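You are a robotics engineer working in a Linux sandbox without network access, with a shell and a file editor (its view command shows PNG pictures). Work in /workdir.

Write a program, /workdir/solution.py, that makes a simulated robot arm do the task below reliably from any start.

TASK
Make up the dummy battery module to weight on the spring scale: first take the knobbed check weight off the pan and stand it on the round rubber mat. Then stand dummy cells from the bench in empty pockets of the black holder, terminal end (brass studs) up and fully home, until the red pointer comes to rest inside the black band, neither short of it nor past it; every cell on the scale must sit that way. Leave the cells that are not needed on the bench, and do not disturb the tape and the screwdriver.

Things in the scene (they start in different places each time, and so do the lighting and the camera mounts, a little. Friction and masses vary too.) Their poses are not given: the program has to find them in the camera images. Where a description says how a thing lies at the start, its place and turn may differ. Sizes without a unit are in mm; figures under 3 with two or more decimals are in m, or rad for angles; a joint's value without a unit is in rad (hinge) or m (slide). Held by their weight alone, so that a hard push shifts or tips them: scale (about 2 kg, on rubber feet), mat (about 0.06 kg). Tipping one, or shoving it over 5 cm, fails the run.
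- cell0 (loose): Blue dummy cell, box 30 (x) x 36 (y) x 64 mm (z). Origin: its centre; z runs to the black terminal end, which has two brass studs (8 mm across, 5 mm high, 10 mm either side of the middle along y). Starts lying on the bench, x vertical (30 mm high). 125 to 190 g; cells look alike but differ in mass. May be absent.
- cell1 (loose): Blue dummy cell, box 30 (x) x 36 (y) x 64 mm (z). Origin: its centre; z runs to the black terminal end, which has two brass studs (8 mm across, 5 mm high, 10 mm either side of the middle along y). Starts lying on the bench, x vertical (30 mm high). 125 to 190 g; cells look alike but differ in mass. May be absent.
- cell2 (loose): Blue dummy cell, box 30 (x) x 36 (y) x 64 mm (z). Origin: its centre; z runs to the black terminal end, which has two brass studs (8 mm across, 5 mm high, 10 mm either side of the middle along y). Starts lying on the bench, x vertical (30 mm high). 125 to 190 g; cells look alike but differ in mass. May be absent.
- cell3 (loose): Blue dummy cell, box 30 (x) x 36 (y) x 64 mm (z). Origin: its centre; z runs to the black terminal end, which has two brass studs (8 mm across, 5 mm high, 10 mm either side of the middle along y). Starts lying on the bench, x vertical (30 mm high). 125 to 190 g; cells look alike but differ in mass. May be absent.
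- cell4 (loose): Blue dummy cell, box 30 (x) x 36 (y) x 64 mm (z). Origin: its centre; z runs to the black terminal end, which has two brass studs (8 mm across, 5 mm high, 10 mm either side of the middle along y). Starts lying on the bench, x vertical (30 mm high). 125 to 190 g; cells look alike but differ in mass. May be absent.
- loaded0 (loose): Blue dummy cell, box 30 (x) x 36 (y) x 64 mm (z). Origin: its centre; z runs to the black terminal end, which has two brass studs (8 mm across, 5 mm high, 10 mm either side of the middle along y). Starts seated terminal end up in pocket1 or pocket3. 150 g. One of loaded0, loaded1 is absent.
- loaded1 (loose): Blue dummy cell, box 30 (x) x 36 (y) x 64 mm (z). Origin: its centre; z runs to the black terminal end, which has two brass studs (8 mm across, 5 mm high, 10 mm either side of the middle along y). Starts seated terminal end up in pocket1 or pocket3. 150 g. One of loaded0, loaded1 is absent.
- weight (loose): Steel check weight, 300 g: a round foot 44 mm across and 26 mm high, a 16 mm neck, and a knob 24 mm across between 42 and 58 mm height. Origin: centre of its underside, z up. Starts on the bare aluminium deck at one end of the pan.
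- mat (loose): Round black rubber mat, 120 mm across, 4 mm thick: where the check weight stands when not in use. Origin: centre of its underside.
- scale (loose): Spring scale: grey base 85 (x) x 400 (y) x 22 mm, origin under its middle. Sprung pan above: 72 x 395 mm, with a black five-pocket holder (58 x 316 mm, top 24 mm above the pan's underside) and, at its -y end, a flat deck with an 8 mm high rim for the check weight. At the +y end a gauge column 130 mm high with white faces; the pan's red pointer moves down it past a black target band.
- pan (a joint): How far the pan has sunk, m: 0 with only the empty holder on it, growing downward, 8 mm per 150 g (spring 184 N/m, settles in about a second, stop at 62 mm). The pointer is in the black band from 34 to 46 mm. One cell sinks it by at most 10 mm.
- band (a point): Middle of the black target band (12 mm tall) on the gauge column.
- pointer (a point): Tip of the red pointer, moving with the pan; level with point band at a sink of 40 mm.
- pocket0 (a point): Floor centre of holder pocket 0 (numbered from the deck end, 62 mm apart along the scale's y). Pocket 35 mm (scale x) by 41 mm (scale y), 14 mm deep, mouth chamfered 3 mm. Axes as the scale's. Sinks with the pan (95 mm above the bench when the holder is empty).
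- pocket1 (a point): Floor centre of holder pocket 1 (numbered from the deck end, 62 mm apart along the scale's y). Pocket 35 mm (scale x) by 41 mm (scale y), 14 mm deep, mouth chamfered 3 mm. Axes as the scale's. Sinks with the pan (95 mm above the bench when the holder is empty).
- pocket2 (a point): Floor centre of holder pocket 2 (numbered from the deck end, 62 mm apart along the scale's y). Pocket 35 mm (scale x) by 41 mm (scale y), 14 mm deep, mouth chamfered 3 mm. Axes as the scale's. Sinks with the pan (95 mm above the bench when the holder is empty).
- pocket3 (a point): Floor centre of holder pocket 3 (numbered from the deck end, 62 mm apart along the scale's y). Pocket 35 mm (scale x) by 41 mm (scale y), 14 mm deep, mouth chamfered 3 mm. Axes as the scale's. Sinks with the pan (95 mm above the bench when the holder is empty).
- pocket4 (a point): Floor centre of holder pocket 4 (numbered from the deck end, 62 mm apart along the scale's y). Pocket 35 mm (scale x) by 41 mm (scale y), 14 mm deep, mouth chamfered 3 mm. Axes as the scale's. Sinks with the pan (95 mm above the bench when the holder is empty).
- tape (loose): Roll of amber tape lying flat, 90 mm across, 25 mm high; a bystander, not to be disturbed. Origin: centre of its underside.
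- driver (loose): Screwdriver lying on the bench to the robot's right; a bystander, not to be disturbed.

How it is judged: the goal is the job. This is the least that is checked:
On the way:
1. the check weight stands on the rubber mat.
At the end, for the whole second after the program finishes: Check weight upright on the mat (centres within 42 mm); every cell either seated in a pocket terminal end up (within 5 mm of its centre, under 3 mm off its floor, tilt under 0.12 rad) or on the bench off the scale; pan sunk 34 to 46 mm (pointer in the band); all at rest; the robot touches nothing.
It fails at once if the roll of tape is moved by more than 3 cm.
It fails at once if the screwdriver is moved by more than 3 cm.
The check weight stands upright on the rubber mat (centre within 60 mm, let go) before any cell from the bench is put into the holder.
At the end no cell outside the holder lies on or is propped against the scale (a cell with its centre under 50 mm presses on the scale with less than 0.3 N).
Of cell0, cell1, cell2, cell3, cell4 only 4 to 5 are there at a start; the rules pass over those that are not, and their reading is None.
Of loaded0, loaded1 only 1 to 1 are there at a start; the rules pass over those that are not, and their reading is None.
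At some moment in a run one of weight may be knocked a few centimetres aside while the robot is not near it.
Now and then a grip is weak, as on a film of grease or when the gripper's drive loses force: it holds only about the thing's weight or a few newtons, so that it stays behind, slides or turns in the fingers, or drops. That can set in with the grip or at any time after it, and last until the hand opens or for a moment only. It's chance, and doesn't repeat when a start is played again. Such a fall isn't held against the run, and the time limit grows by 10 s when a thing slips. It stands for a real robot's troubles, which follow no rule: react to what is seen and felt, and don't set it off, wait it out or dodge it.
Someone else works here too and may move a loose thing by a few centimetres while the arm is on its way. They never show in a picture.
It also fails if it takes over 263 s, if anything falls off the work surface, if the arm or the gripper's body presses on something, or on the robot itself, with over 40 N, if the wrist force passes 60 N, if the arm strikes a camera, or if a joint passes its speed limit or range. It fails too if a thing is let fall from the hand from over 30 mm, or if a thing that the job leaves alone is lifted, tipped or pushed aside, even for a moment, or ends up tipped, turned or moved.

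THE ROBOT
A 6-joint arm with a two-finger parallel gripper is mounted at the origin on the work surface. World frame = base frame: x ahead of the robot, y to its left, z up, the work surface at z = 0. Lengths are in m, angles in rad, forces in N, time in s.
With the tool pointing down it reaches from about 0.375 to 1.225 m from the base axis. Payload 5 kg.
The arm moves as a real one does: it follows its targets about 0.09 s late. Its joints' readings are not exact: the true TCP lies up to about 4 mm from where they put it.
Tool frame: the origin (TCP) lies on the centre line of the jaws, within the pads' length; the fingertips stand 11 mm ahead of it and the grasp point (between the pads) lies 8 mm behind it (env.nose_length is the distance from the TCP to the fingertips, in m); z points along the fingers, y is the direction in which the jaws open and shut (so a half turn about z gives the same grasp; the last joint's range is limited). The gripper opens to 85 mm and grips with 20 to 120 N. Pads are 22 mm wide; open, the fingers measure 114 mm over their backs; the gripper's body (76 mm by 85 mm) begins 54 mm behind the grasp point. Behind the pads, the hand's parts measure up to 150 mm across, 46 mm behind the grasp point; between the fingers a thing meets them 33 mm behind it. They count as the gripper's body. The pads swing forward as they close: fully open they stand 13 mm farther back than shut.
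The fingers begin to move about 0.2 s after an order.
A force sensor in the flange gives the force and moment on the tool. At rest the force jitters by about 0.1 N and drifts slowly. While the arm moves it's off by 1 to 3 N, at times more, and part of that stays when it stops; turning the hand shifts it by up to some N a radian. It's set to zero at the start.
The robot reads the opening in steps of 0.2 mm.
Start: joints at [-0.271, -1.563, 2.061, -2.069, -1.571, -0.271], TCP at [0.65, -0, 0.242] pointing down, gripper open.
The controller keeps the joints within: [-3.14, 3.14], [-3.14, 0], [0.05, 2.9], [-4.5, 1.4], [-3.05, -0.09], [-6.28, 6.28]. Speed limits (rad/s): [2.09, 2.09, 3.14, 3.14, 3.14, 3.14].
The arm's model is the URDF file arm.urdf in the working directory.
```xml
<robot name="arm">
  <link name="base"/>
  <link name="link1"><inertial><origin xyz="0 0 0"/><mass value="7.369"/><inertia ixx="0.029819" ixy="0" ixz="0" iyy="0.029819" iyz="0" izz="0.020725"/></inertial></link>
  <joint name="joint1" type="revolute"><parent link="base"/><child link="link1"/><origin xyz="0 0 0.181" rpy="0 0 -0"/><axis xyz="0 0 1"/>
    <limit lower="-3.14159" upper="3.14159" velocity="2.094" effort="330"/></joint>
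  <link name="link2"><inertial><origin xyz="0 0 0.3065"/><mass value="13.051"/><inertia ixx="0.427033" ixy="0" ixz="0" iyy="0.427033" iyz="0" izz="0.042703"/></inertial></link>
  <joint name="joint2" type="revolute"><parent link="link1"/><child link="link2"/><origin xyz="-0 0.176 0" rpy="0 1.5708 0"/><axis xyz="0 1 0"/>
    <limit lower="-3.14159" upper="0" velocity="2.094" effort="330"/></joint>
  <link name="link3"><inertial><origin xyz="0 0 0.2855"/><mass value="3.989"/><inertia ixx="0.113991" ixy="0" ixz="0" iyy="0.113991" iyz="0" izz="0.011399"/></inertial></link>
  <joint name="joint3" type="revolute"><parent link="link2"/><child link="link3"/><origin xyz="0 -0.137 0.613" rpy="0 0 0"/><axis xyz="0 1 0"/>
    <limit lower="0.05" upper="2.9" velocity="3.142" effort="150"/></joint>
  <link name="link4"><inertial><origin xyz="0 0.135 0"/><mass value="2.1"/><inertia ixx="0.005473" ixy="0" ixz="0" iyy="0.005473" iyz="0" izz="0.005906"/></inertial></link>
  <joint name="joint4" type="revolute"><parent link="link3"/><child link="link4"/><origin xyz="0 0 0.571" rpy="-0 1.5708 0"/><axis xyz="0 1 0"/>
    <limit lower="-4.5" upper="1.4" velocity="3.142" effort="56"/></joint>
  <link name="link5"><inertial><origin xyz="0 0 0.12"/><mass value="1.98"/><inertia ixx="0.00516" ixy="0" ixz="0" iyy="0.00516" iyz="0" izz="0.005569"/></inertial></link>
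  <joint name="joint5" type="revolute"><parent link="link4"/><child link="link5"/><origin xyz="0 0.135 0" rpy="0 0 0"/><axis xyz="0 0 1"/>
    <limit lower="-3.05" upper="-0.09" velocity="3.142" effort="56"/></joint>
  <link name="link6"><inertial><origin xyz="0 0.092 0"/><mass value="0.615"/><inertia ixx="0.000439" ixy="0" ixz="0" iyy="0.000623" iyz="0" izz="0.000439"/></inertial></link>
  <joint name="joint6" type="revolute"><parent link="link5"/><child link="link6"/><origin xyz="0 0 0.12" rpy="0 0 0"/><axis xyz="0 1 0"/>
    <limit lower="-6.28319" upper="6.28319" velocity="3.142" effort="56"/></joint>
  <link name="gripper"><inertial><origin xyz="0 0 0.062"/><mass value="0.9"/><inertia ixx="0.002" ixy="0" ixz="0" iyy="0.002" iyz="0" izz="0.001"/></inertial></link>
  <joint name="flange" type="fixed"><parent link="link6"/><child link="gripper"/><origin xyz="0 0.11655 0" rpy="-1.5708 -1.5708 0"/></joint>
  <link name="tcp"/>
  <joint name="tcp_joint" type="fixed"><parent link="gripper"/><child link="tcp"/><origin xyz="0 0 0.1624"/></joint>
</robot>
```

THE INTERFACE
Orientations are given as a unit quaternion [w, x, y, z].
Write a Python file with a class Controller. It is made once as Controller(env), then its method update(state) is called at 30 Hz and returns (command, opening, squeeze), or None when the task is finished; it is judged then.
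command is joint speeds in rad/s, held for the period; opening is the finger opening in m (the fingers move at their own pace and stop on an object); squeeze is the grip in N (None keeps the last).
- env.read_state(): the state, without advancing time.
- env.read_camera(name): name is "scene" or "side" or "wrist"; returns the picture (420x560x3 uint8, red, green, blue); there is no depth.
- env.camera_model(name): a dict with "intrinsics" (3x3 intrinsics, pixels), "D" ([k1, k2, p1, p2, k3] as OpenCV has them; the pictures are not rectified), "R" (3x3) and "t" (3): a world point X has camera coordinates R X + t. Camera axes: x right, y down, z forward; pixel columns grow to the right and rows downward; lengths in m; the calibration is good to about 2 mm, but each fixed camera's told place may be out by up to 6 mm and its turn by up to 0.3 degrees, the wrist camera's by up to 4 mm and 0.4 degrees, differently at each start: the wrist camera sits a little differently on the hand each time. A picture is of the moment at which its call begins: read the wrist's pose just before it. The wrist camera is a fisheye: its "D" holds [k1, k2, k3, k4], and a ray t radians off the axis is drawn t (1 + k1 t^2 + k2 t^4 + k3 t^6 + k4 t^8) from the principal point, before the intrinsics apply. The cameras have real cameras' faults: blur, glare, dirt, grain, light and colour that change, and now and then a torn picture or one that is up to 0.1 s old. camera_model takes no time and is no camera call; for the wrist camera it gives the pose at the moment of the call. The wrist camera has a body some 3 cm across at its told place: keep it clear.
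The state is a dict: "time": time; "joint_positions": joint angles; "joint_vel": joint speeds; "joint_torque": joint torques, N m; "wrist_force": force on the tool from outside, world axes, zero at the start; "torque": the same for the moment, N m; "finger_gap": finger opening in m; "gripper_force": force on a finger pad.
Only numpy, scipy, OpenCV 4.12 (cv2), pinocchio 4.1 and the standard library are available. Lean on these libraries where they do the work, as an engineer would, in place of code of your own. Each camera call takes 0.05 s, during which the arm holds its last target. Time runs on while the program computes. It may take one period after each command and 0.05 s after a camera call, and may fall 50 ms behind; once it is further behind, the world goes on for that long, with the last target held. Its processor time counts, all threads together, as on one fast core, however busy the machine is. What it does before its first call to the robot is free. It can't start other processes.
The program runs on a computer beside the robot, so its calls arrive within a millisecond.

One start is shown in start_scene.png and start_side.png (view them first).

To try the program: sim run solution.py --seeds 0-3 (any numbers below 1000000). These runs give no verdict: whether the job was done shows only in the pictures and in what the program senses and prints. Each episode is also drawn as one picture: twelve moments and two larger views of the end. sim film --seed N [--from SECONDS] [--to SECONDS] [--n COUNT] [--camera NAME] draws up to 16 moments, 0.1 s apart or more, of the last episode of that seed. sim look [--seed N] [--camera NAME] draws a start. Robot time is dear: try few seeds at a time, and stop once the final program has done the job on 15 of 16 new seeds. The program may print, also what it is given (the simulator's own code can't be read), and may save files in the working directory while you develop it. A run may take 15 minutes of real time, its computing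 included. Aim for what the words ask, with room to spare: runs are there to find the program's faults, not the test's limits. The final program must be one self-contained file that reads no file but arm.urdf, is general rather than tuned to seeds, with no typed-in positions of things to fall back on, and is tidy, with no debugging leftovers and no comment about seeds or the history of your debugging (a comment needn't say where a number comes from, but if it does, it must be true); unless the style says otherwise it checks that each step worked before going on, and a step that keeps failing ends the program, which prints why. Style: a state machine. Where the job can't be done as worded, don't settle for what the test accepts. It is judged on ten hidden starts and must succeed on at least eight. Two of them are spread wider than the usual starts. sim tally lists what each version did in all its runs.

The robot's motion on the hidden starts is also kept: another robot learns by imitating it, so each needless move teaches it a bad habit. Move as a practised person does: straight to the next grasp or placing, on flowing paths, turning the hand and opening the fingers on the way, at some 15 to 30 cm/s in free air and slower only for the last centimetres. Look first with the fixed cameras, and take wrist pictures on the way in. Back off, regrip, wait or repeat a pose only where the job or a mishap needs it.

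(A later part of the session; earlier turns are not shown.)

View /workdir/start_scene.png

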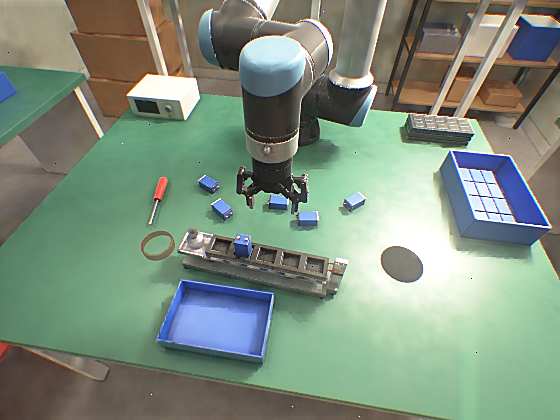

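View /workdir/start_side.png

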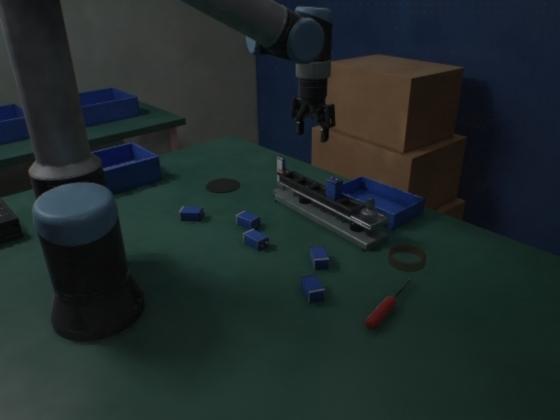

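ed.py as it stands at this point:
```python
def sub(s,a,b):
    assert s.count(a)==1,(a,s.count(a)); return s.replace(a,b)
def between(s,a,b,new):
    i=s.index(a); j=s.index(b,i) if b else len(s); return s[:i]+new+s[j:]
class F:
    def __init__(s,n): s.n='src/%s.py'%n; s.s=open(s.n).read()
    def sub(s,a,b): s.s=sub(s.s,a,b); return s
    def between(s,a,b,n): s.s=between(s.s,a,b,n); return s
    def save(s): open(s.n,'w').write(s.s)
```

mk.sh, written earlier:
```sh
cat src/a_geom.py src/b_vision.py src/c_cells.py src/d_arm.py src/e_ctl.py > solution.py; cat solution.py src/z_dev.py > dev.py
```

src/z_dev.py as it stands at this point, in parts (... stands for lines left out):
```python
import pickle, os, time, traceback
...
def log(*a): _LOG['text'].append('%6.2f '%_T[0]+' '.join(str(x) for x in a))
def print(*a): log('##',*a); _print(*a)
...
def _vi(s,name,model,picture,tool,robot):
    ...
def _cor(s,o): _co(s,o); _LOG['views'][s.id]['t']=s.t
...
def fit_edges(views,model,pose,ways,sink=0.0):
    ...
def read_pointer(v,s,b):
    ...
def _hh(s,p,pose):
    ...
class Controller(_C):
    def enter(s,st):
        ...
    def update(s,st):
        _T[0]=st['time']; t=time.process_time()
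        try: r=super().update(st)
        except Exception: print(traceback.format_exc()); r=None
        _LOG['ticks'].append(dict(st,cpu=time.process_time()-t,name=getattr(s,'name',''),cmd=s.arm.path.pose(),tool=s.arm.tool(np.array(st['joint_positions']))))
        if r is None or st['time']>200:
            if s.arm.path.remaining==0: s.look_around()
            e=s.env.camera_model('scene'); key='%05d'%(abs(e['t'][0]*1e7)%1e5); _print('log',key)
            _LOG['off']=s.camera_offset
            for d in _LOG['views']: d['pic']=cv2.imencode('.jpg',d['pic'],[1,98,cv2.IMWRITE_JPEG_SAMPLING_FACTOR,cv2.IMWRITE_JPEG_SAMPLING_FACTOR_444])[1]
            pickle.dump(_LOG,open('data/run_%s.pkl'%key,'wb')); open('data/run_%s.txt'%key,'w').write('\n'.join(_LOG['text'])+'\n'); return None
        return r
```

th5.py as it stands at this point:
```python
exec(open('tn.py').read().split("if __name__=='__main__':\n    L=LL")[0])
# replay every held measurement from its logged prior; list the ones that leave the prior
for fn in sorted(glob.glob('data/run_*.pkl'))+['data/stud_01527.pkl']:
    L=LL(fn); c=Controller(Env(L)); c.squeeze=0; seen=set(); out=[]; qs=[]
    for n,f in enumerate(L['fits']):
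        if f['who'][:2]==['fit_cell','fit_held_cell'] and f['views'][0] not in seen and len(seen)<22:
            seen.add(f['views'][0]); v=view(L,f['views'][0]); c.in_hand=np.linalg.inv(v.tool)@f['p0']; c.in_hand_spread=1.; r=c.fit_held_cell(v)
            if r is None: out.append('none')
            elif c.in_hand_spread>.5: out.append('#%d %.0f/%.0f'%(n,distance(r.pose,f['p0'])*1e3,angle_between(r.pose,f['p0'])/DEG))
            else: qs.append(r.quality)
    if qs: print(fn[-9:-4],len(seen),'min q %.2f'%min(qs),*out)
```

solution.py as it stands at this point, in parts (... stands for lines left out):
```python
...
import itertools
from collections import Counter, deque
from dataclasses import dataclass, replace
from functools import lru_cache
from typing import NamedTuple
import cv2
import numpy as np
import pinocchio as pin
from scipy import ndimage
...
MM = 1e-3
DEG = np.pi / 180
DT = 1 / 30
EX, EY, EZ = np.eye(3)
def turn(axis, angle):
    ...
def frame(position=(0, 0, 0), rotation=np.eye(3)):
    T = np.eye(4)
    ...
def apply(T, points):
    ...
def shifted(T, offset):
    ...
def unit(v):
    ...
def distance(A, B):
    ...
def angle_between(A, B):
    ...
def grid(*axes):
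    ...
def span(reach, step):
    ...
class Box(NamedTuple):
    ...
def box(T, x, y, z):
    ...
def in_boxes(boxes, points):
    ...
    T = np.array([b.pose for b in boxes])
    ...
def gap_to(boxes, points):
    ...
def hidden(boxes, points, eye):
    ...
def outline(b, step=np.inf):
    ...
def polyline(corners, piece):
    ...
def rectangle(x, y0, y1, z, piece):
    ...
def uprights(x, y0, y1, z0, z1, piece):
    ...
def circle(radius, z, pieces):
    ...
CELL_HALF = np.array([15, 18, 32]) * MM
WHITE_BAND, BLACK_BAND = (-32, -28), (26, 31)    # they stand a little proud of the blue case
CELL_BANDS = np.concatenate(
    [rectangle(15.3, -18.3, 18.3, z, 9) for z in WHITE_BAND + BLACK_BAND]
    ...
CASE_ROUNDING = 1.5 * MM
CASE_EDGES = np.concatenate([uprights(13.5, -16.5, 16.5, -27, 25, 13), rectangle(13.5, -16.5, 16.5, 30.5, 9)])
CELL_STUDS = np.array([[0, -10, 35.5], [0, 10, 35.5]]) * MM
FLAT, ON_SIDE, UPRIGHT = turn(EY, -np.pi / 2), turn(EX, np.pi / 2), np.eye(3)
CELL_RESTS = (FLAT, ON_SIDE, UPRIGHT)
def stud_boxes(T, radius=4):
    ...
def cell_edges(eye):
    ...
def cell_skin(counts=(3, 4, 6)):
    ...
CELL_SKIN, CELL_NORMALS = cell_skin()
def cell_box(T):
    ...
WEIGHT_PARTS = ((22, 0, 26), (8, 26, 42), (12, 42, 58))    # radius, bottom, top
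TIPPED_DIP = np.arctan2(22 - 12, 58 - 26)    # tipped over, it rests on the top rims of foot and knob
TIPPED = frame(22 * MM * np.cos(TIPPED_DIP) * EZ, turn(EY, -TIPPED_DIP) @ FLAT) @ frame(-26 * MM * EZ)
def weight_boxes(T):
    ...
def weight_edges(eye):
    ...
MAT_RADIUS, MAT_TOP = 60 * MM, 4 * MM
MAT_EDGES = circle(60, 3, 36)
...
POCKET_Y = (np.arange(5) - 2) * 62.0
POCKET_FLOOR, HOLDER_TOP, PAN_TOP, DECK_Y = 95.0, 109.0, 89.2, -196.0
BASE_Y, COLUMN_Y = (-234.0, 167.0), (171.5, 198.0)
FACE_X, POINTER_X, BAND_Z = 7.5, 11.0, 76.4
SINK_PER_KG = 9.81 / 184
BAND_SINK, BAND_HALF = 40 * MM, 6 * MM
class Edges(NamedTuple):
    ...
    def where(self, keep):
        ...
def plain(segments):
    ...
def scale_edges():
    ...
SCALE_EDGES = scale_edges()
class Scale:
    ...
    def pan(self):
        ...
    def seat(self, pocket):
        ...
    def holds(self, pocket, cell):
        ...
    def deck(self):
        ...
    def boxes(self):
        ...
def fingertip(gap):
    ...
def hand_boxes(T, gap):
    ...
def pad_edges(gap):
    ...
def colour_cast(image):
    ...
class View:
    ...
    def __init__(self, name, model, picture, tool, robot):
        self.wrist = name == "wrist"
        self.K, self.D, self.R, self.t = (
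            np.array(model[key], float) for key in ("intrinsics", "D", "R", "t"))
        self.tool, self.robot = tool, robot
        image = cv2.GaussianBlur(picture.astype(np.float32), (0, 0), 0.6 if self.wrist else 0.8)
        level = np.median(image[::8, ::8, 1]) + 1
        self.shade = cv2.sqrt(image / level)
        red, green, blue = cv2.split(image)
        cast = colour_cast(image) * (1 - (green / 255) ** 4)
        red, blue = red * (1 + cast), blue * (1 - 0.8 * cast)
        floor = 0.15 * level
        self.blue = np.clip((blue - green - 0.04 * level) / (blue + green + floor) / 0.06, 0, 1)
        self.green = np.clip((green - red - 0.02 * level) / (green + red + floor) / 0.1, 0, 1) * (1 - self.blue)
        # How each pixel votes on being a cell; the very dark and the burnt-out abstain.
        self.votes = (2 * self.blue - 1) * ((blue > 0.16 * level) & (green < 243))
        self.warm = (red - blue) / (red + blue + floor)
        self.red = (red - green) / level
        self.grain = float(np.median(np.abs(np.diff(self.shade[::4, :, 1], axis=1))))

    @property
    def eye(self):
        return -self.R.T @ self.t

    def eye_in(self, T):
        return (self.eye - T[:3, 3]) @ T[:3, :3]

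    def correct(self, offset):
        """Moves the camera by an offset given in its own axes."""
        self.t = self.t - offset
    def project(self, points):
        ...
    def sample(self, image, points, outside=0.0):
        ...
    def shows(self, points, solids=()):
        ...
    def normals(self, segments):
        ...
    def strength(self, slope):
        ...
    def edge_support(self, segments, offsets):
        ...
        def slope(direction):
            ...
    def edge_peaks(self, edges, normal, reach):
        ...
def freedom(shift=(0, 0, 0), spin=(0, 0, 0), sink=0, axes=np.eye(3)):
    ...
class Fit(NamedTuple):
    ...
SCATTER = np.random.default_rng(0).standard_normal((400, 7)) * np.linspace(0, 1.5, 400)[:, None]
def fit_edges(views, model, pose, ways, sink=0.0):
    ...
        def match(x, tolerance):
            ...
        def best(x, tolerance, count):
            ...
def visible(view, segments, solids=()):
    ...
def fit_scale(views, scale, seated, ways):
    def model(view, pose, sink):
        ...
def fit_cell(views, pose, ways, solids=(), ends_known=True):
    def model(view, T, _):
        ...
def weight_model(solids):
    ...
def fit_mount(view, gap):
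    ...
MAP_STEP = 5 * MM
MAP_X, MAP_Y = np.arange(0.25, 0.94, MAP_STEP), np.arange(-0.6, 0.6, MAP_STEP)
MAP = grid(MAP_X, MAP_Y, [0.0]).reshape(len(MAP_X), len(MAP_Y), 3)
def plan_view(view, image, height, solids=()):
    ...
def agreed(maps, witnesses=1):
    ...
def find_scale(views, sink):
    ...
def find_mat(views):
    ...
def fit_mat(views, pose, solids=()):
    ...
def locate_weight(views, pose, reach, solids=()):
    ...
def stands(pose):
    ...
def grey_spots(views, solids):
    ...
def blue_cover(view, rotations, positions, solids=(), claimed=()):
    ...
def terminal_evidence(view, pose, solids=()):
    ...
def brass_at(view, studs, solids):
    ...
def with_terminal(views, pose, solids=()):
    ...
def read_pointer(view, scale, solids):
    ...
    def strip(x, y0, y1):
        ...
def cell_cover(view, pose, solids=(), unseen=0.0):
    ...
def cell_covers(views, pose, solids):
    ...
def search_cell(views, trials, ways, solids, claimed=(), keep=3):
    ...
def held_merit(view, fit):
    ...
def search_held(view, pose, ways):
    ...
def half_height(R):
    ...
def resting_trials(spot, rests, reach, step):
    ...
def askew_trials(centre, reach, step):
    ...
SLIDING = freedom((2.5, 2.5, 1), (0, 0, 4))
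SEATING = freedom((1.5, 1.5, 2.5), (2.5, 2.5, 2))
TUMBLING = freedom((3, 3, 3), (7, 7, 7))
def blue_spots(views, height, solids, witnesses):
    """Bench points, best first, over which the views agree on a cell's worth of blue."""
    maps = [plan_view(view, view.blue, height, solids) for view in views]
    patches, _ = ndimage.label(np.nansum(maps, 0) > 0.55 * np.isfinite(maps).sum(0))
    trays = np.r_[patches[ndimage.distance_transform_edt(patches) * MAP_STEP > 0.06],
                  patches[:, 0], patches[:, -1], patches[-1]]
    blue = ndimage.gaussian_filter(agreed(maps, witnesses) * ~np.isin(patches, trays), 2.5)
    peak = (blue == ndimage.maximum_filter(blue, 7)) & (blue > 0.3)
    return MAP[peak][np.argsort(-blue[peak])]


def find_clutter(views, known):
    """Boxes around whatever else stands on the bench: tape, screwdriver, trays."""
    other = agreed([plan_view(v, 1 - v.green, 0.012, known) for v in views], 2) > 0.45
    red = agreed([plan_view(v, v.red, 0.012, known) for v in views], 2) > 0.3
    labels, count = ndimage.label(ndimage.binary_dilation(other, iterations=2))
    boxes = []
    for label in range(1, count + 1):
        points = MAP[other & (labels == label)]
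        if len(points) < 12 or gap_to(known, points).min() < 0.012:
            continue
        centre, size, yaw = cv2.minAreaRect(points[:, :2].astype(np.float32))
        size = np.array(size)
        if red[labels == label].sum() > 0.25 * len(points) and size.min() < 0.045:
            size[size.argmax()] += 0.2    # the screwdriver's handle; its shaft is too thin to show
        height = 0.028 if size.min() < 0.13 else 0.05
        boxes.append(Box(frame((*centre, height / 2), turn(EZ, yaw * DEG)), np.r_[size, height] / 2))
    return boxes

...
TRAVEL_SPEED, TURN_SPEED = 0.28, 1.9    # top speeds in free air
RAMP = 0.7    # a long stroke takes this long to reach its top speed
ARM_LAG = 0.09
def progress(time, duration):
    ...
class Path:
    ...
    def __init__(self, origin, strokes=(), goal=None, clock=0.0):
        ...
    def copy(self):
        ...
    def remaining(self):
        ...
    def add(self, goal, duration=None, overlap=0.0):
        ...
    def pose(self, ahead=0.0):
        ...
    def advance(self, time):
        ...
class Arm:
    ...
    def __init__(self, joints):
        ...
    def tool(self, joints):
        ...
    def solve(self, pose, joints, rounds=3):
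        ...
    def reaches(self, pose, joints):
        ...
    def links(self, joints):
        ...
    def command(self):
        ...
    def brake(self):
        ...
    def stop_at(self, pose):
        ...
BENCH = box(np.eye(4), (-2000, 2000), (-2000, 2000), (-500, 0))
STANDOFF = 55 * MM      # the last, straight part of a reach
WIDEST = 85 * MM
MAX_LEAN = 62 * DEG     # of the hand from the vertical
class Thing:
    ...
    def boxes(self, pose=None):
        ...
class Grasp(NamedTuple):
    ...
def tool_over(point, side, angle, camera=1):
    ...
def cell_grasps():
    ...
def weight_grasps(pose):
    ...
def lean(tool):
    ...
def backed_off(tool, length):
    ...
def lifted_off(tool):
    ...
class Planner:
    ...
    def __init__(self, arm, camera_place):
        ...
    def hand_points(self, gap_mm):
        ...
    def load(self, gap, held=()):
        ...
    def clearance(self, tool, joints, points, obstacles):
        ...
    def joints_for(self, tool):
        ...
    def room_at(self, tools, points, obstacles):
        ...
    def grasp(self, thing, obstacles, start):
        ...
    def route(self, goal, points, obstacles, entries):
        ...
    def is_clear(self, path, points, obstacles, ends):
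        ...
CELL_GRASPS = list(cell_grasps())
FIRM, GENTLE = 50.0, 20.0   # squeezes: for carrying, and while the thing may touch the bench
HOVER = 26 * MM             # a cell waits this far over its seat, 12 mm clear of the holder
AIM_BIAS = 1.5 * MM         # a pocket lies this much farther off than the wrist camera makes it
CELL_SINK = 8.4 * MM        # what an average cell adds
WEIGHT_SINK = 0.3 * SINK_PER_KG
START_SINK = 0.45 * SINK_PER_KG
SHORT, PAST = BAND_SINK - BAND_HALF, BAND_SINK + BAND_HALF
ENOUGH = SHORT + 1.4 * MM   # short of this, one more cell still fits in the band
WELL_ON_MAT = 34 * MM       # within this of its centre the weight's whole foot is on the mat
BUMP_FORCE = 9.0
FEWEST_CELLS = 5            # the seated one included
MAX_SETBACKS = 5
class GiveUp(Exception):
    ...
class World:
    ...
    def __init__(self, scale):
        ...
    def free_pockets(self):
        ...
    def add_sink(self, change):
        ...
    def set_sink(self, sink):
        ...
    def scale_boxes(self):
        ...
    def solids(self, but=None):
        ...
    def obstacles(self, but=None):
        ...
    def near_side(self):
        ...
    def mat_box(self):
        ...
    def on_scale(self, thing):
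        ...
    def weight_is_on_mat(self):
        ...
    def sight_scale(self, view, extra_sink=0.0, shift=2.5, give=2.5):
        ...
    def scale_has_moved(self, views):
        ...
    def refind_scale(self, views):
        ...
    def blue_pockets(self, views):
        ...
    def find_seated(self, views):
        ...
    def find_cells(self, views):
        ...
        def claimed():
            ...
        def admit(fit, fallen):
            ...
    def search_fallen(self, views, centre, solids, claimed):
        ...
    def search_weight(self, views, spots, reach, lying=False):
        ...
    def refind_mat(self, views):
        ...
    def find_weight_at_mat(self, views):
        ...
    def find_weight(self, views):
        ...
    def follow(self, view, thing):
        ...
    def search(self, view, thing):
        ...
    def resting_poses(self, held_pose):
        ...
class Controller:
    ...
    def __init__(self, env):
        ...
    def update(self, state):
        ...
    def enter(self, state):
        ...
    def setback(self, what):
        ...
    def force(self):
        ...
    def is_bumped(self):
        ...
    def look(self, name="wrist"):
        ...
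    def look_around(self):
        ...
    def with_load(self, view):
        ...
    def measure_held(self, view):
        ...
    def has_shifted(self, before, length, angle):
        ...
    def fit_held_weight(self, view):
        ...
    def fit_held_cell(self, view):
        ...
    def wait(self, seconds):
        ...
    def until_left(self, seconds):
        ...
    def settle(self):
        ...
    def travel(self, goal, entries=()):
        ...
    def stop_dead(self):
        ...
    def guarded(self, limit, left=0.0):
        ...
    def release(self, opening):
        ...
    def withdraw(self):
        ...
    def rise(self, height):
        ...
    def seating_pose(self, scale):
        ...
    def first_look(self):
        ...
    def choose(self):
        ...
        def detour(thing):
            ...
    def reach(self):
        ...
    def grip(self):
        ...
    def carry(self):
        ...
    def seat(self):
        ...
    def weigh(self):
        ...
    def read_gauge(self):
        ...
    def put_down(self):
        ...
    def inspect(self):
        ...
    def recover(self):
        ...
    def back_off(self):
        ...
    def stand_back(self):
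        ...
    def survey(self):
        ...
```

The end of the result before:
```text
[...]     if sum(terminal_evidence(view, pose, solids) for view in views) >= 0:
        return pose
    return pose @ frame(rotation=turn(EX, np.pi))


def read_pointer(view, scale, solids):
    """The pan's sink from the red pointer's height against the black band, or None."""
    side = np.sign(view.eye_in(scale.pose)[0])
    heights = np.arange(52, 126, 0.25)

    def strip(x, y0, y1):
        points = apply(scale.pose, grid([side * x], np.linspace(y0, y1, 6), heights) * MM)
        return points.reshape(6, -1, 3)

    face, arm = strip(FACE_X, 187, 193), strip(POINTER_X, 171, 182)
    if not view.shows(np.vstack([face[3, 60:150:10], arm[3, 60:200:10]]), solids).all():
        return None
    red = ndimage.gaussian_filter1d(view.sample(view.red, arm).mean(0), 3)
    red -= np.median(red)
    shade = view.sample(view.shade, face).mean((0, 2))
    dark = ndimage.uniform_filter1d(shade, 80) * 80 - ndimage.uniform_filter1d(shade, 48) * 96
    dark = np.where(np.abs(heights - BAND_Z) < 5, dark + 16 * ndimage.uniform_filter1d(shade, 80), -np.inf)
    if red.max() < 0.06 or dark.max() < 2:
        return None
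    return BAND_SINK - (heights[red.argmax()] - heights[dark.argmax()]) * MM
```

```bash
cd /workdir && sed "s/st\['time'\]>200/st['time']>10.0/" dev.py > short.py && sim run short.py --seeds 105; head -30 rv.py
```

```text
seed 105: ran (11.31 s, 1.06 s of it while the program computed)
  peaks (forces smoothed over 0.04 s; joint_speed as a share of its limit): {'wrist_N': 11.58, 'joint_speed': 0.67}; upsets: ['mat was moved 29 mm at 5.9 s']
  printed:
    log 90269
seed 105 drawn, picture: /workdir/pics/film_52_105.png
1 run
import pickle,sys,time,glob
exec(open('solution.py').read())
np.set_printoptions(precision=2,suppress=True,linewidth=200)
src=open('tv.py').read(); exec(src[src.index('def draw'):src.index("if __name__")])
def sedges(v,s,seated=()):
    g=apply(s.pose,SCALE_EDGES.segments*[-np.sign(v.eye_in(s.pose)[0]),1,1]-s.sink*SCALE_EDGES.riding[:,None,None]*EZ); return g[v.shows(g.mean(1),s.boxes())]
def load(k):
    L=pickle.load(open('data/run_%s.pkl'%k,'rb'))
    for d in L['views']:
        if d['pic'].ndim<3: d['pic']=cv2.imdecode(d['pic'],1)
    return L
def view(L,i):
    d=L['views'][i]; v=View(d['name'],d['model'],d['pic'],d['tool'],[Box(*b) for b in d['robot']]); v.t=d.get('t',v.t); return v
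def show(L,n,size=(900,500),vi=0,pad=25):
    f=L['fits'][n]; v=view(L,f['views'][vi]); w=f['who'][0]; T=f['pose']
    if w=='fit_scale': g=sedges(v,Scale(T,f['sink']))
    elif w=='fit_cell': g=visible(v,apply(T,cell_edges(v.eye_in(T))),[cell_box(T)])[0]
    elif w=='fit_mat': g=apply(T,MAT_EDGES)
    else: g=weight_model([])(v,T,0).segments
    im=draw(v,g,size=size,pad=pad); cv2.putText(im,'%d q%.2f'%(n,f['q']),(5,20),0,.7,(0,0,255),2); return im
if __name__=='__main__':
    L=load(sys.argv[1]); I=[]
    for a in sys.argv[2:]:
        if a[0]=='v': I.append(cv2.copyMakeBorder(cv2.resize(L['views'][int(a[1:])]['pic'][...,::-1],(667,500)),0,0,0,233,0))
        else: I.append(show(L,int(a.split('.')[0]),vi=int((a+'.0').split('.')[1])))
    sheet(I,2)
```

```bash
cd /workdir && grep -n -E "find_cells|>|search_cell" data/run_90269.txt | head -40; cat > tm.py <<'E'
exec(open('tl.py').read().split("if __name__=='__main__':\n  I=[]\n  for k in (sys")[0])
L=load(sys.argv[1]); c=start(L); w=c.world
print([(x.pose[:3,3]*1e3).round() for x in w.cells]); print([((b.pose[:3,3]*1e3).round(),(b.half*1e3).round()) for b in w.clutter])
V=c.look_around()
solids=w.scale_boxes()+w.weight.boxes()
for sp in blue_spots(V,0.018,solids,1)[:8]:
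    f=search_cell(V,resting_trials(sp,[FLAT],0.02,0.005),SLIDING,solids,[],2)
    print(sp*1e3,f.pose[:3,3]*1e3,round(f.quality,2),[cell_cover(v,f.pose,solids,None) for v in V],[round(fit_cell([v],f.pose,SLIDING,solids).quality,2) for v in V])
I=[]
for i in (0,1,2):
    v=V[i]; im=L['views'][i]['pic'][...,::-1].copy()
    for b in w.clutter+w.solids(): cv2.polylines(im,[cv2.convexHull((v.project(outline(b))).astype(np.int32))],True,(0,255,255),1)
    I.append(np.vstack([im,(np.dstack([v.blue,v.green,0*v.blue])*255).astype(np.uint8)]))
cv2.imwrite('z.png',np.hstack(I))
E
python3 tm.py 90269
```

View /workdir/z.png

```text
7:  0.00 > choose seated [3] cells [((415, -193, 15), 0), ((480, -68, 15), 0), ((423, 244, 15), 0), ((471, -347, 14), 0)] 
8:  1.08 > reach seated [3] cells  grasp 0.01 lean 0 open 54
10:  3.17 > grip seated [3] cells  
11:  3.67 > put_down seated [3] cells  
25:  7.98    fit#40 fit_cell/find_cells [5, 6, 7] q=0.64 [ 415.5 -192.5   14.9] d [0.2 0.6 0.1] 0.1deg 
26:  7.98    fit#41 fit_cell/find_cells [6, 7] q=0.64 [ 415.5 -192.5   14.9] d [0.2 0.6 0.1] 0.1deg 
27:  7.98    fit#42 fit_cell/find_cells [5, 6, 7] q=0.78 [479.1 -67.4  15. ] d [-0.7  1.   0.1] 0.6deg 
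28:  7.98    fit#43 fit_cell/find_cells [6, 7] q=0.78 [479.1 -67.4  15. ] d [-0.7  1.   0.1] 0.6deg 
29:  7.98    fit#44 fit_cell/find_cells [5, 6, 7] q=0.67 [424.6 244.8  13.9] d [ 1.6  0.5 -0.8] 1.0deg 
30:  7.98    fit#45 fit_cell/find_cells [6, 7] q=0.72 [422.6 244.6  14.6] d [-0.4  0.3 -0.1] 0.7deg 
31:  7.98    fit#46 fit_cell/find_cells [5, 6, 7] q=0.71 [ 469.9 -346.5   13.9] d [-1.5  0.   0.2] 0.2deg 
32:  7.98    fit#47 fit_cell/find_cells [6, 7] q=0.71 [ 469.9 -346.5   13.9] d [-1.5  0.   0.2] 0.2deg 
34:  8.53 > choose seated [3] cells [((415, -192, 15), 0), ((479, -67, 15), 0), ((423, 245, 15), 0)] 
35:  8.61 > reach seated [3] cells  grasp 0.61 lean 45 open 58
[array([ 415., -193.,   15.]), array([480., -68.,  15.]), array([423., 244.,  15.]), array([ 471., -347.,   14.])]
[(array([388., 572.,  14.]), array([23., 77., 14.])), (array([ 413., -449.,   14.]), array([65., 18., 14.])), (array([373., -20.,  14.]), array([70., 17., 14.])), (array([ 520., -170.,   14.]), array([ 7., 14., 14.])), (array([ 553., -233.,   14.]), array([ 2., 32., 14.])), (array([ 642., -440.,   14.]), array([12., 31., 14.])), (array([ 665., -367.,   14.]), array([13., 33., 14.])), (array([ 835., -108.,   25.]), array([127.,  75.,  25.])), (array([935., 528.,  14.]), array([68.,  0., 14.]))]
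[ 420. -180.    0.] [ 415.3  -192.86   14.86] 0.65 [None, np.float64(0.9007883896856163), np.float64(0.21866496135183883)] [0.0, np.float64(0.83), np.float64(0.58)]
[470. -70.   0.] [479.8  -68.45  14.94] 0.82 [np.float64(0.9515552092015109), np.float64(0.8548414150300406), np.float64(0.05835970206932383)] [np.float64(0.9), np.float64(0.84), np.float64(0.71)]
[415. 230.   0.] [423.   244.24  14.7 ] 0.68 [None, np.float64(0.9227034473311575), np.float64(0.10039952497151988)] [0.0, np.float64(0.91), np.float64(0.48)]
[ 455. -345.    0.] [ 471.48 -346.52   13.68] 0.63 [np.float64(0.9374773314150882), np.float64(0.836771311531444), np.float64(-0.26049188118370176)] [np.float64(0.8), np.float64(0.87), np.float64(0.58)]
```

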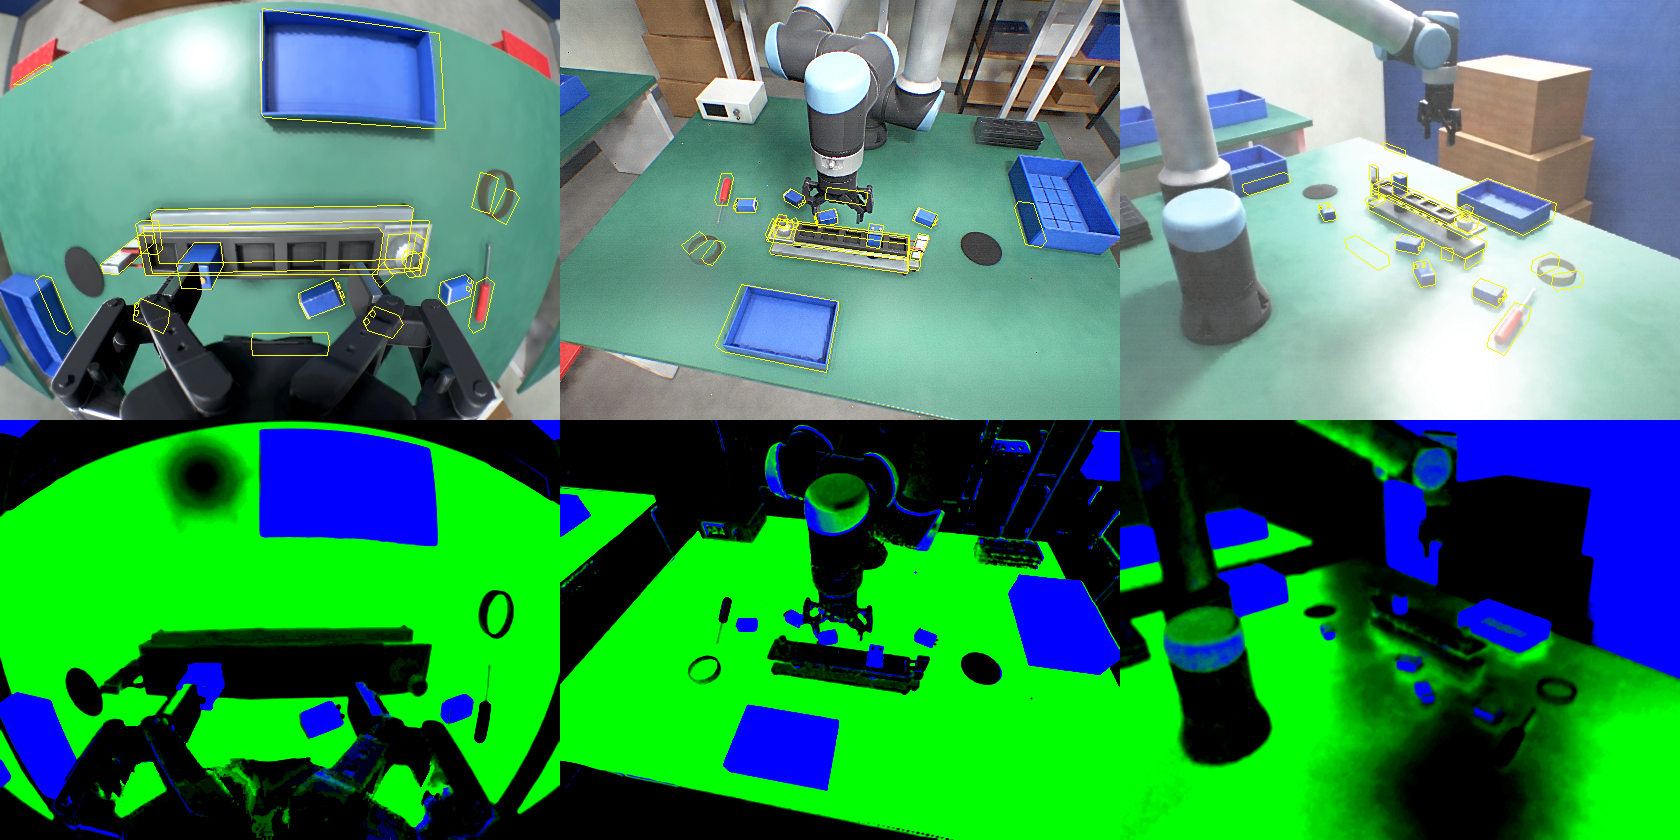

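```bash
cd /workdir && grep -n -A22 "^def hand_boxes" src/a_geom.py; cat > tm2.py <<'E'
exec(open('tl.py').read().split("if __name__=='__main__':\n  I=[]\n  for k in (sys")[0])
L=load('90269'); c=start(L); w=c.world; V=c.look_around()
p=L['views'][2]['pic']; print(np.median(p[::8,::8,1]), colour_cast(p.astype(np.float32)))
for x in w.cells:
    for dz in (15,):
        px=V[2].project(x.pose[None,:3,3]+dz*MM*EZ)[0].round().astype(int); print(px,p[px[1],px[0]],p[px[1]+8,px[0]],p[px[1]+25,px[0]],p[px[1]-18,px[0]])
print(p[335,383],p[250,245])
import glob
K=[f[9:14] for f in sorted(glob.glob('data/run_*.pkl'))]
for k in K:
    L=load(k); print(k,[ (int(np.median(L['views'][i]['pic'][::8,::8,1])), round(float((L['views'][i]['pic'][150:].min(2)>170).mean()),2)) for i in range(3)])
E
python3 tm2.py
```

```text
307:def hand_boxes(T, gap):
308-    tip, g = fingertip(gap), gap / MM / 2
309-    boxes = [box(T, (-38, 38), (-42.5, 42.5), (-162, -97)), box(T, (-19, 19), (-42.5, 42.5), (-97, -76))]
310-    for s in (-1, 1):
311-        boxes += [box(T, (-11, 11), (s * g, s * (g + 8)), (tip - 38, tip)),
312-                  box(T, (-8, 8), (s * (g + 8), s * (g + 14.5)), (tip - 38, tip - 10)),
313-                  box(T, (-17, 17), (s * g, s * (g + 32)), (tip - 60, tip - 40)),
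314-                  box(T, (-19, 19), (s * min(g, 22), s * (55 + g / 2.2)), (-100, tip - 60))]
315-    return boxes
316-
317-
318-def pad_edges(gap):
319-    tip, g = fingertip(gap), gap / MM / 2
320-    return np.concatenate(
321-        [polyline(corners, 5) for s in (-1, 1) for corners in (
322-            [(10, s * (g + 7), tip), (10, s * g, tip), (-10, s * g, tip), (-10, s * g, tip - 20)],
323-            [(10, s * (g + 7.5), tip), (10, s * (g + 7.5), tip - 10)])])
324-
189.0 0.005297711119055748
[304 268] [192 216 252] [196 208 232] [194 218 210] [158 190 185]
[289 239] [220 237 255] [114 133 168] [194 228 222] [187 199 205]
[207 207] [195 229 252] [ 79 104 146] [181 237 226] [145 144 146]
[369 287] [232 248 255] [152 163 195] [242 253 251] [248 254 253]
[250 201 193] [225 248 243]
01527 [(81, 0.0), (145, 0.02), (55, 0.0)]
05210 [(69, 0.01), (64, 0.01), (69, 0.0)]
05376 [(131, 0.06), (99, 0.01), (114, 0.01)]
08766 [(72, 0.01), (122, 0.13), (63, 0.0)]
17278 [(87, 0.03), (162, 0.17), (178, 0.05)]
18891 [(65, 0.0), (74, 0.0), (165, 0.15)]
23083 [(99, 0.03), (134, 0.05), (137, 0.19)]
24339 [(98, 0.0), (78, 0.0), (212, 0.41)]
25262 [(65, 0.0), (110, 0.08), (232, 0.43)]
26462 [(125, 0.04), (114, 0.02), (47, 0.0)]
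29609 [(133, 0.02), (91, 0.0), (154, 0.01)]
36579 [(121, 0.05), (134, 0.11), (43, 0.0)]
42936 [(126, 0.07), (106, 0.05), (45, 0.0)]
45057 [(105, 0.05), (90, 0.07), (201, 0.06)]
48104 [(116, 0.04), (141, 0.03), (63, 0.0)]
57138 [(99, 0.0), (133, 0.01), (99, 0.0)]
63188 [(56, 0.0), (89, 0.01), (232, 0.46)]
85224 [(67, 0.0), (140, 0.14), (122, 0.0)]
89822 [(62, 0.0), (136, 0.14), (172, 0.04)]
90269 [(153, 0.04), (149, 0.02), (189, 0.44)]
96451 [(63, 0.0), (141, 0.02), (153, 0.19)]
97168 [(157, 0.21), (133, 0.15), (162, 0.13)]
```

```bash
cd /workdir && cp solution.py prev.py && cat > p25.py <<'E'
from ed import F
F('b_vision').sub("""        cast = colour_cast(image) * (1 - (green / 255) ** 4)
""","""        cast = colour_cast(image) * (1 - (green / 255) ** 4)
        clipped = blue > 248
""").sub("""        # How each pixel votes on being a cell; the very dark and the burnt-out abstain.
        self.votes = (2 * self.blue - 1) * ((blue > 0.16 * level) & (green < 243))
""","""        self.burnt = (green > 243) | (clipped & (self.blue < 0.5))
        # How each pixel votes on being a cell; the very dark and the burnt-out abstain.
        self.votes = (2 * self.blue - 1) * ((blue > 0.16 * level) & ~self.burnt)
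""").sub("""    def eye_in(self, T):""","""    def unburnt(self, image):
        return np.where(self.burnt, np.float32("nan"), image)

    def eye_in(self, T):""").save()
F('c_cells').sub("plan_view(view, view.blue, height, solids)","plan_view(view, view.unburnt(view.blue), height, solids)").sub(
"plan_view(v, 1 - v.green, 0.012, known)","plan_view(v, v.unburnt(1 - v.green), 0.012, known)").sub(
"red = agreed([plan_view(v, v.red, 0.012, known) for v in views], 2) > 0.3","red = np.sum([plan_view(v, v.red, 0.012, known) > 0.2 for v in views], 0) > 1").save()
E
python3 p25.py && sh mk.sh && cat > tm3.py <<'E'
exec(open('tl.py').read().split("if __name__=='__main__':\n  I=[]\n  for k in (sys")[0])
import glob,importlib,prev,solution
K=[f[9:14] for f in sorted(glob.glob('data/run_*.pkl'))]
I=[]
for k in K:
    L=load(k); out=[]
    for M in (prev,solution):
        c=M.Controller(Env(L))
        try: next(c.activity)
        except StopIteration: pass
        w=c.world; n1=len(w.cells); V=c.look_around()
        shaft=sum(1 for b in w.clutter if b.half[:2].max()>0.12 and b.half[:2].min()<0.025)
        idx=[i for i,d in enumerate(L['views']) if d['name']=='side']
        n2=None
        if len(idx)>1:
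            VV=[]
            for i in range(idx[1]-2,idx[1]+1):
                d=L['views'][i]; v=M.View(d['name'],d['model'],d['pic'],d['tool'],[M.Box(*b) for b in d['robot']]); v.t=d.get('t',v.t); VV.append(v)
            if L['views'][idx[1]]['time']<12:
                w.add_sink(-M.WEIGHT_SINK); w.weight=M.Thing(False,M.shifted(w.mat,M.MAT_TOP*EZ)); w.find_cells(VV); n2=len(w.cells)
        out.append((n1,n2,w.seated,len(w.clutter),shaft))
    print(k,out)
    im=L['views'][1]['pic'][...,::-1].copy()
    for b in w.clutter+[q for x in w.cells for q in x.boxes()]: cv2.polylines(im,[cv2.convexHull((V[1].project(outline(b))).astype(np.int32))],True,(0,255,255),1)
    cv2.putText(im,k,(100,130),0,.5,(0,0,255),1); I.append(im[110:380,80:540])
sheet(I,4)
E
python3 tm3.py
```

View /workdir/z.png

```text
01527 [(5, 5, [1], 4, 1), (5, 5, [1], 4, 1)]
05210 [(4, 4, [1], 4, 1), (4, 4, [1], 4, 1)]
05376 [(4, 4, [1], 5, 1), (4, 4, [1], 5, 1)]
08766 [(5, 5, [1], 4, 1), (5, 5, [1], 4, 1)]
17278 [(5, 5, [1], 4, 1), (5, 5, [1], 4, 1)]
18891 [(4, 4, [1], 5, 1), (4, 4, [1], 5, 1)]
23083 [(4, 4, [1], 4, 1), (4, 4, [1], 4, 1)]
24339 [(5, 5, [1], 6, 1), (5, 5, [1], 6, 1)]
25262 [(5, 5, [1], 4, 1), (5, 5, [1], 4, 1)]
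26462 [(4, 4, [3], 4, 1), (4, 4, [3], 4, 1)]
29609 [(5, 5, [1], 3, 1), (5, 5, [1], 3, 1)]
36579 [(4, 4, [1], 4, 1), (4, 4, [1], 4, 1)]
42936 [(4, 4, [3], 4, 1), (4, 4, [3], 4, 1)]
45057 [(5, 5, [1], 4, 1), (5, 5, [1], 4, 1)]
48104 [(4, 4, [3], 4, 1), (4, 4, [3], 4, 1)]
57138 [(5, 5, [3], 4, 1), (5, 5, [3], 4, 1)]
63188 [(5, 4, [1], 5, 1), (5, 4, [1], 5, 1)]
85224 [(4, 4, [1], 4, 1), (4, 4, [1], 4, 1)]
89822 [(5, 5, [3], 4, 1), (5, 5, [3], 4, 1)]
90269 [(4, 3, [3], 9, 0), (4, 4, [3], 8, 1)]
96451 [(5, 5, [1], 6, 1), (5, 5, [1], 6, 1)]
97168 [(5, 5, [3], 4, 1), (5, 5, [3], 4, 1)]
```

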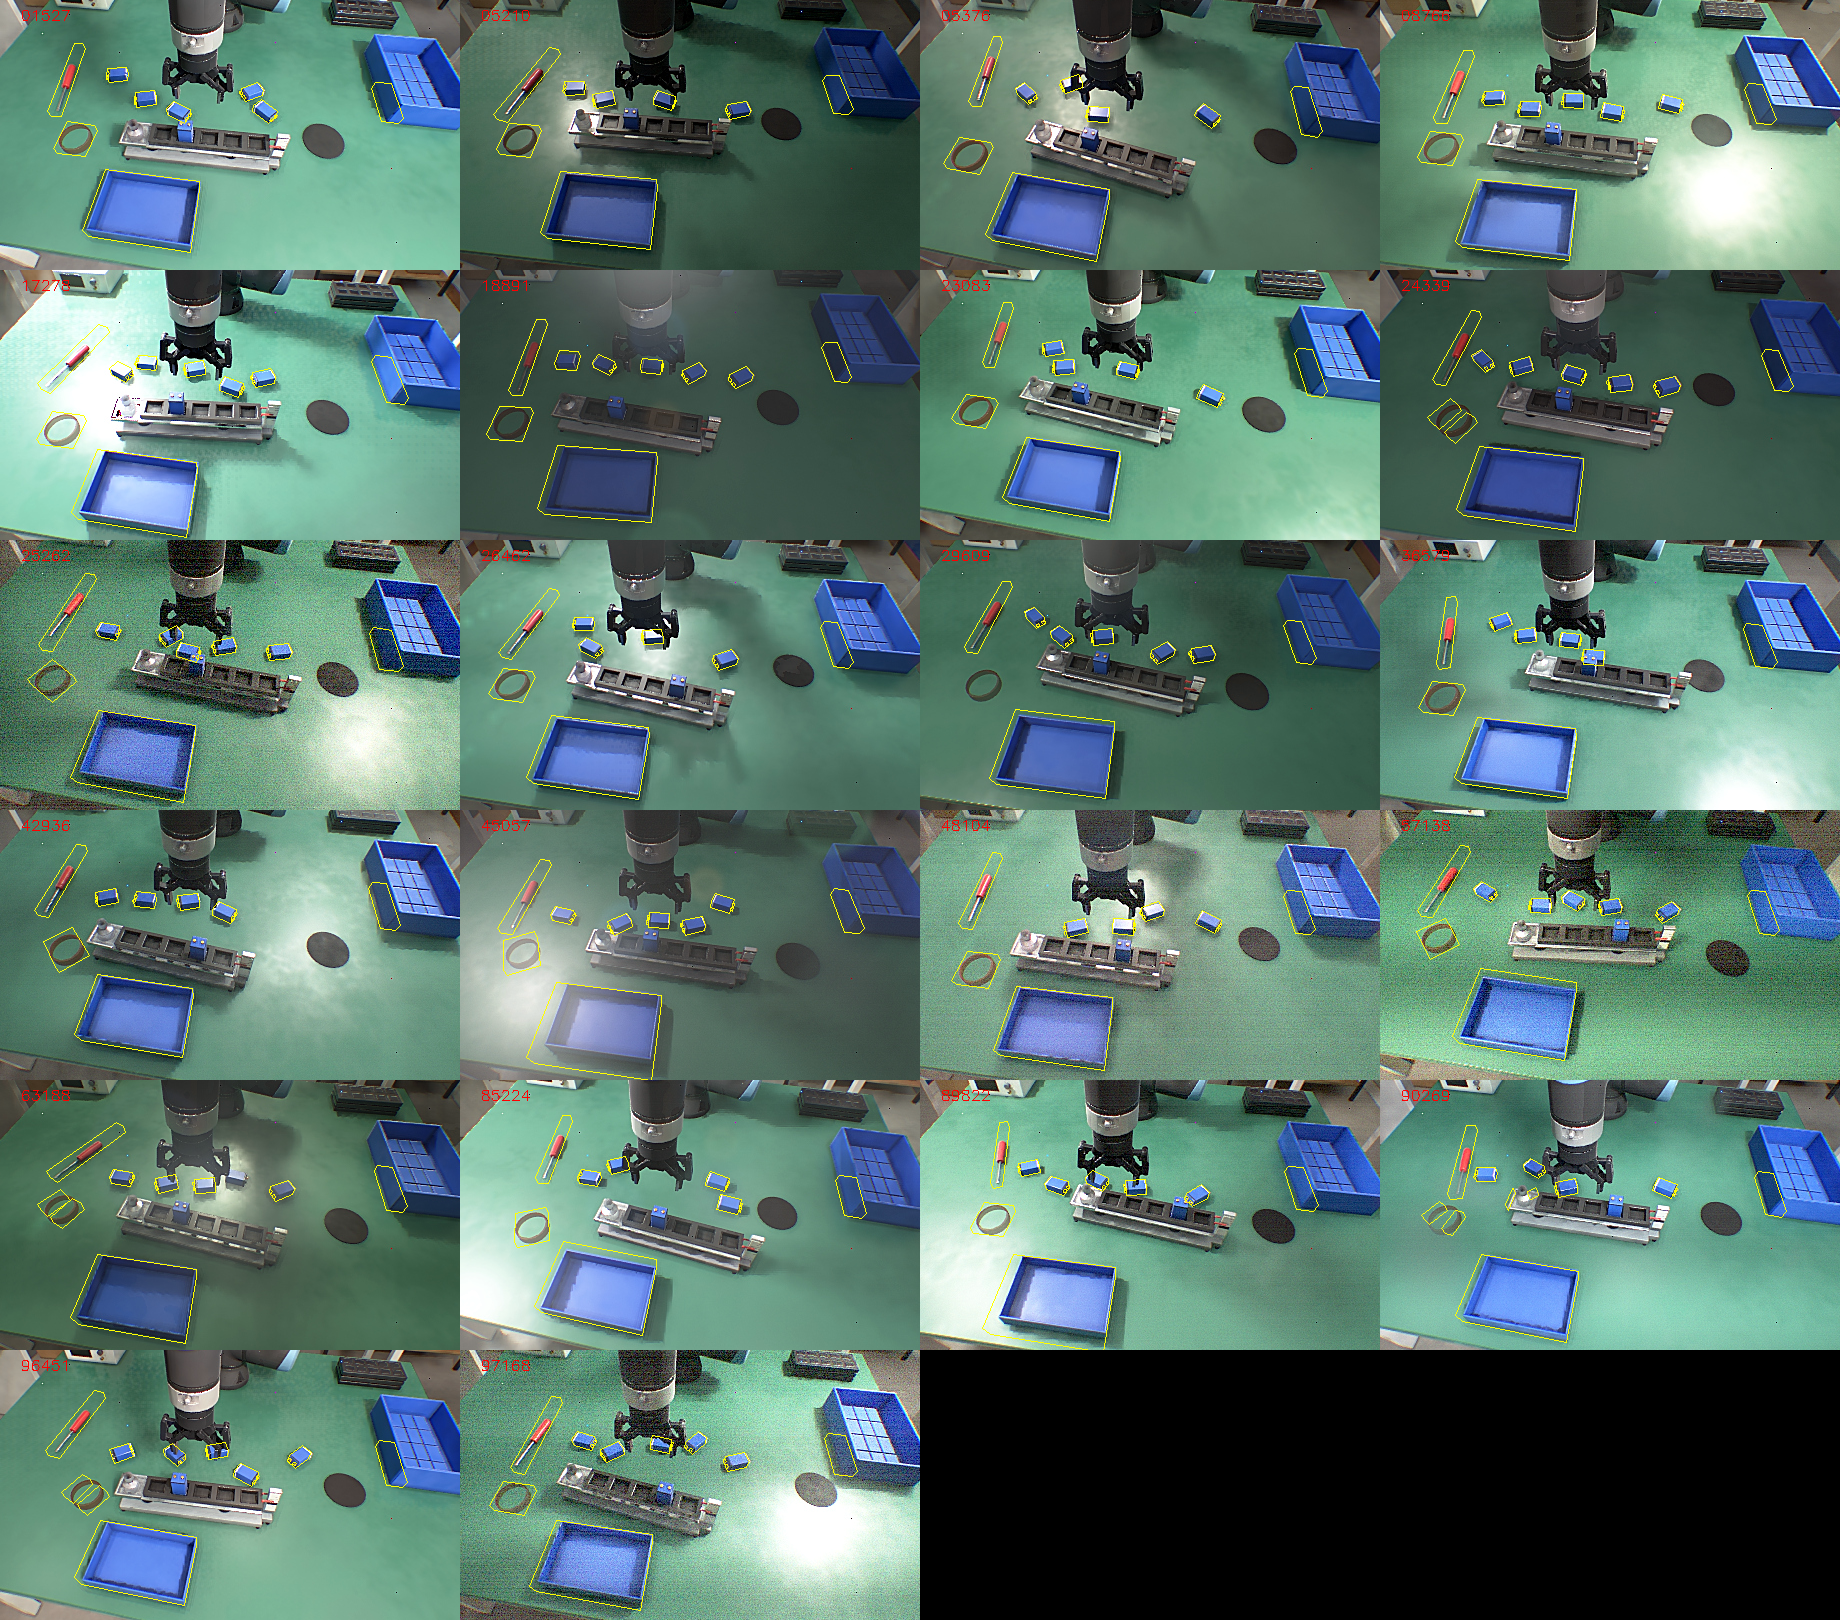

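```bash
cd /workdir && cat > tm4.py <<'E'
exec(open('tl.py').read().split("if __name__=='__main__':\n  I=[]\n  for k in (sys")[0])
import glob
K=[f[9:14] for f in sorted(glob.glob('data/run_*.pkl'))]
for k in K:
    L=load(k); c=start(L); w=c.world
    idx=[i for i,d in enumerate(L['views']) if d['name']=='side']
    VV=[view(L,i) for i in range(idx[1]-2,idx[1]+1)]
    w.add_sink(-WEIGHT_SINK); solids=w.scale_boxes()
    for x in w.cells:
        pose=with_terminal(VV,x.pose,solids)
        fit=max((fit_cell(s,pose,SLIDING,solids) for s in (VV,VV[1:])),key=lambda f:f.quality)
        cv=np.array(cell_covers(VV,fit.pose,solids))
        if fit.quality<0.7 or cv[-2:][0]<0.3 or k=='18891': print(k,(x.pose[:3,3]*1e3).round(),round(fit.quality,2),cv, 'd %.1f'%(distance(fit.pose,x.pose)*1e3),[round(float(fit_cell([v],pose,SLIDING,solids).quality),2) for v in VV])
    if k=='63188': cv2.imwrite('z.png',np.hstack([L['views'][i]['pic'][...,::-1] for i in range(idx[1]-2,idx[1]+1)]))
E
python3 tm4.py
```

View /workdir/z.png

```text
18891 [459. -24.  15.] 0.73 [0.71 0.85 0.92] d 2.3 [0.63, 0.91, 0.6]
18891 [477. 113.  15.] 0.75 [0.69 0.85 0.93] d 1.6 [0.71, 0.84, 0.66]
18891 [485. 259.  15.] 0.79 [0.71 0.85] d 0.7 [0.0, 0.81, 0.75]
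18891 [ 462. -177.   14.] 0.67 [0.22 0.89] d 0.3 [0.0, 0.81, 0.6]
24339 [ 471. -209.   16.] 0.79 [0.14 0.94] d 0.4 [0.0, 0.89, 0.72]
24339 [486. -44.  15.] 0.74 [0.28 0.89] d 2.8 [0.0, 0.89, 0.6]
24339 [ 464. -341.   16.] 0.58 [0.06 0.82] d 1.9 [0.0, 0.71, 0.46]
29609 [ 400. -291.   15.] 0.68 [0.68 0.88] d 0.3 [0.0, 0.77, 0.68]
45057 [ 519. -323.   15.] 0.74 [0.26 0.77] d 1.4 [0.0, 0.76, 0.77]
48104 [516.  18.  16.] 0.74 [0.21 0.91] d 1.5 [0.0, 0.78, 0.73]
63188 [ 478. -270.   14.] 0.76 [0.29 0.78] d 1.2 [0.0, 0.86, 0.71]
63188 [ 479. -121.   15.] 0.75 [0.27 0.77] d 1.1 [0.0, 0.86, 0.65]
63188 [418.  92.  15.] 0.66 [0.24 0.29 0.37] d 2.4 [0.58, 0.82, 0.57]
90269 [480. -68.  15.] 0.78 [0.17 0.87] d 1.3 [0.0, 0.88, 0.71]
90269 [ 471. -347.   14.] 0.71 [-0.19  0.89] d 1.6 [0.0, 0.88, 0.59]
90269 [ 415. -193.   15.] 0.64 [0.01 0.89] d 0.5 [0.0, 0.84, 0.51]
96451 [417. 290.  15.] 0.66 [0.8  0.83] d 0.5 [0.66, 0.74, 0.56]
96451 [ 506. -280.   15.] 0.69 [0.28 0.74] d 1.0 [0.0, 0.8, 0.65]
96451 [518. 126.  15.] 0.7 [0.63 0.75 0.92] d 0.9 [0.7, 0.89, 0.55]
96451 [ 481. -108.   15.] 0.69 [0.31 0.84] d 2.1 [0.0, 0.78, 0.58]
```

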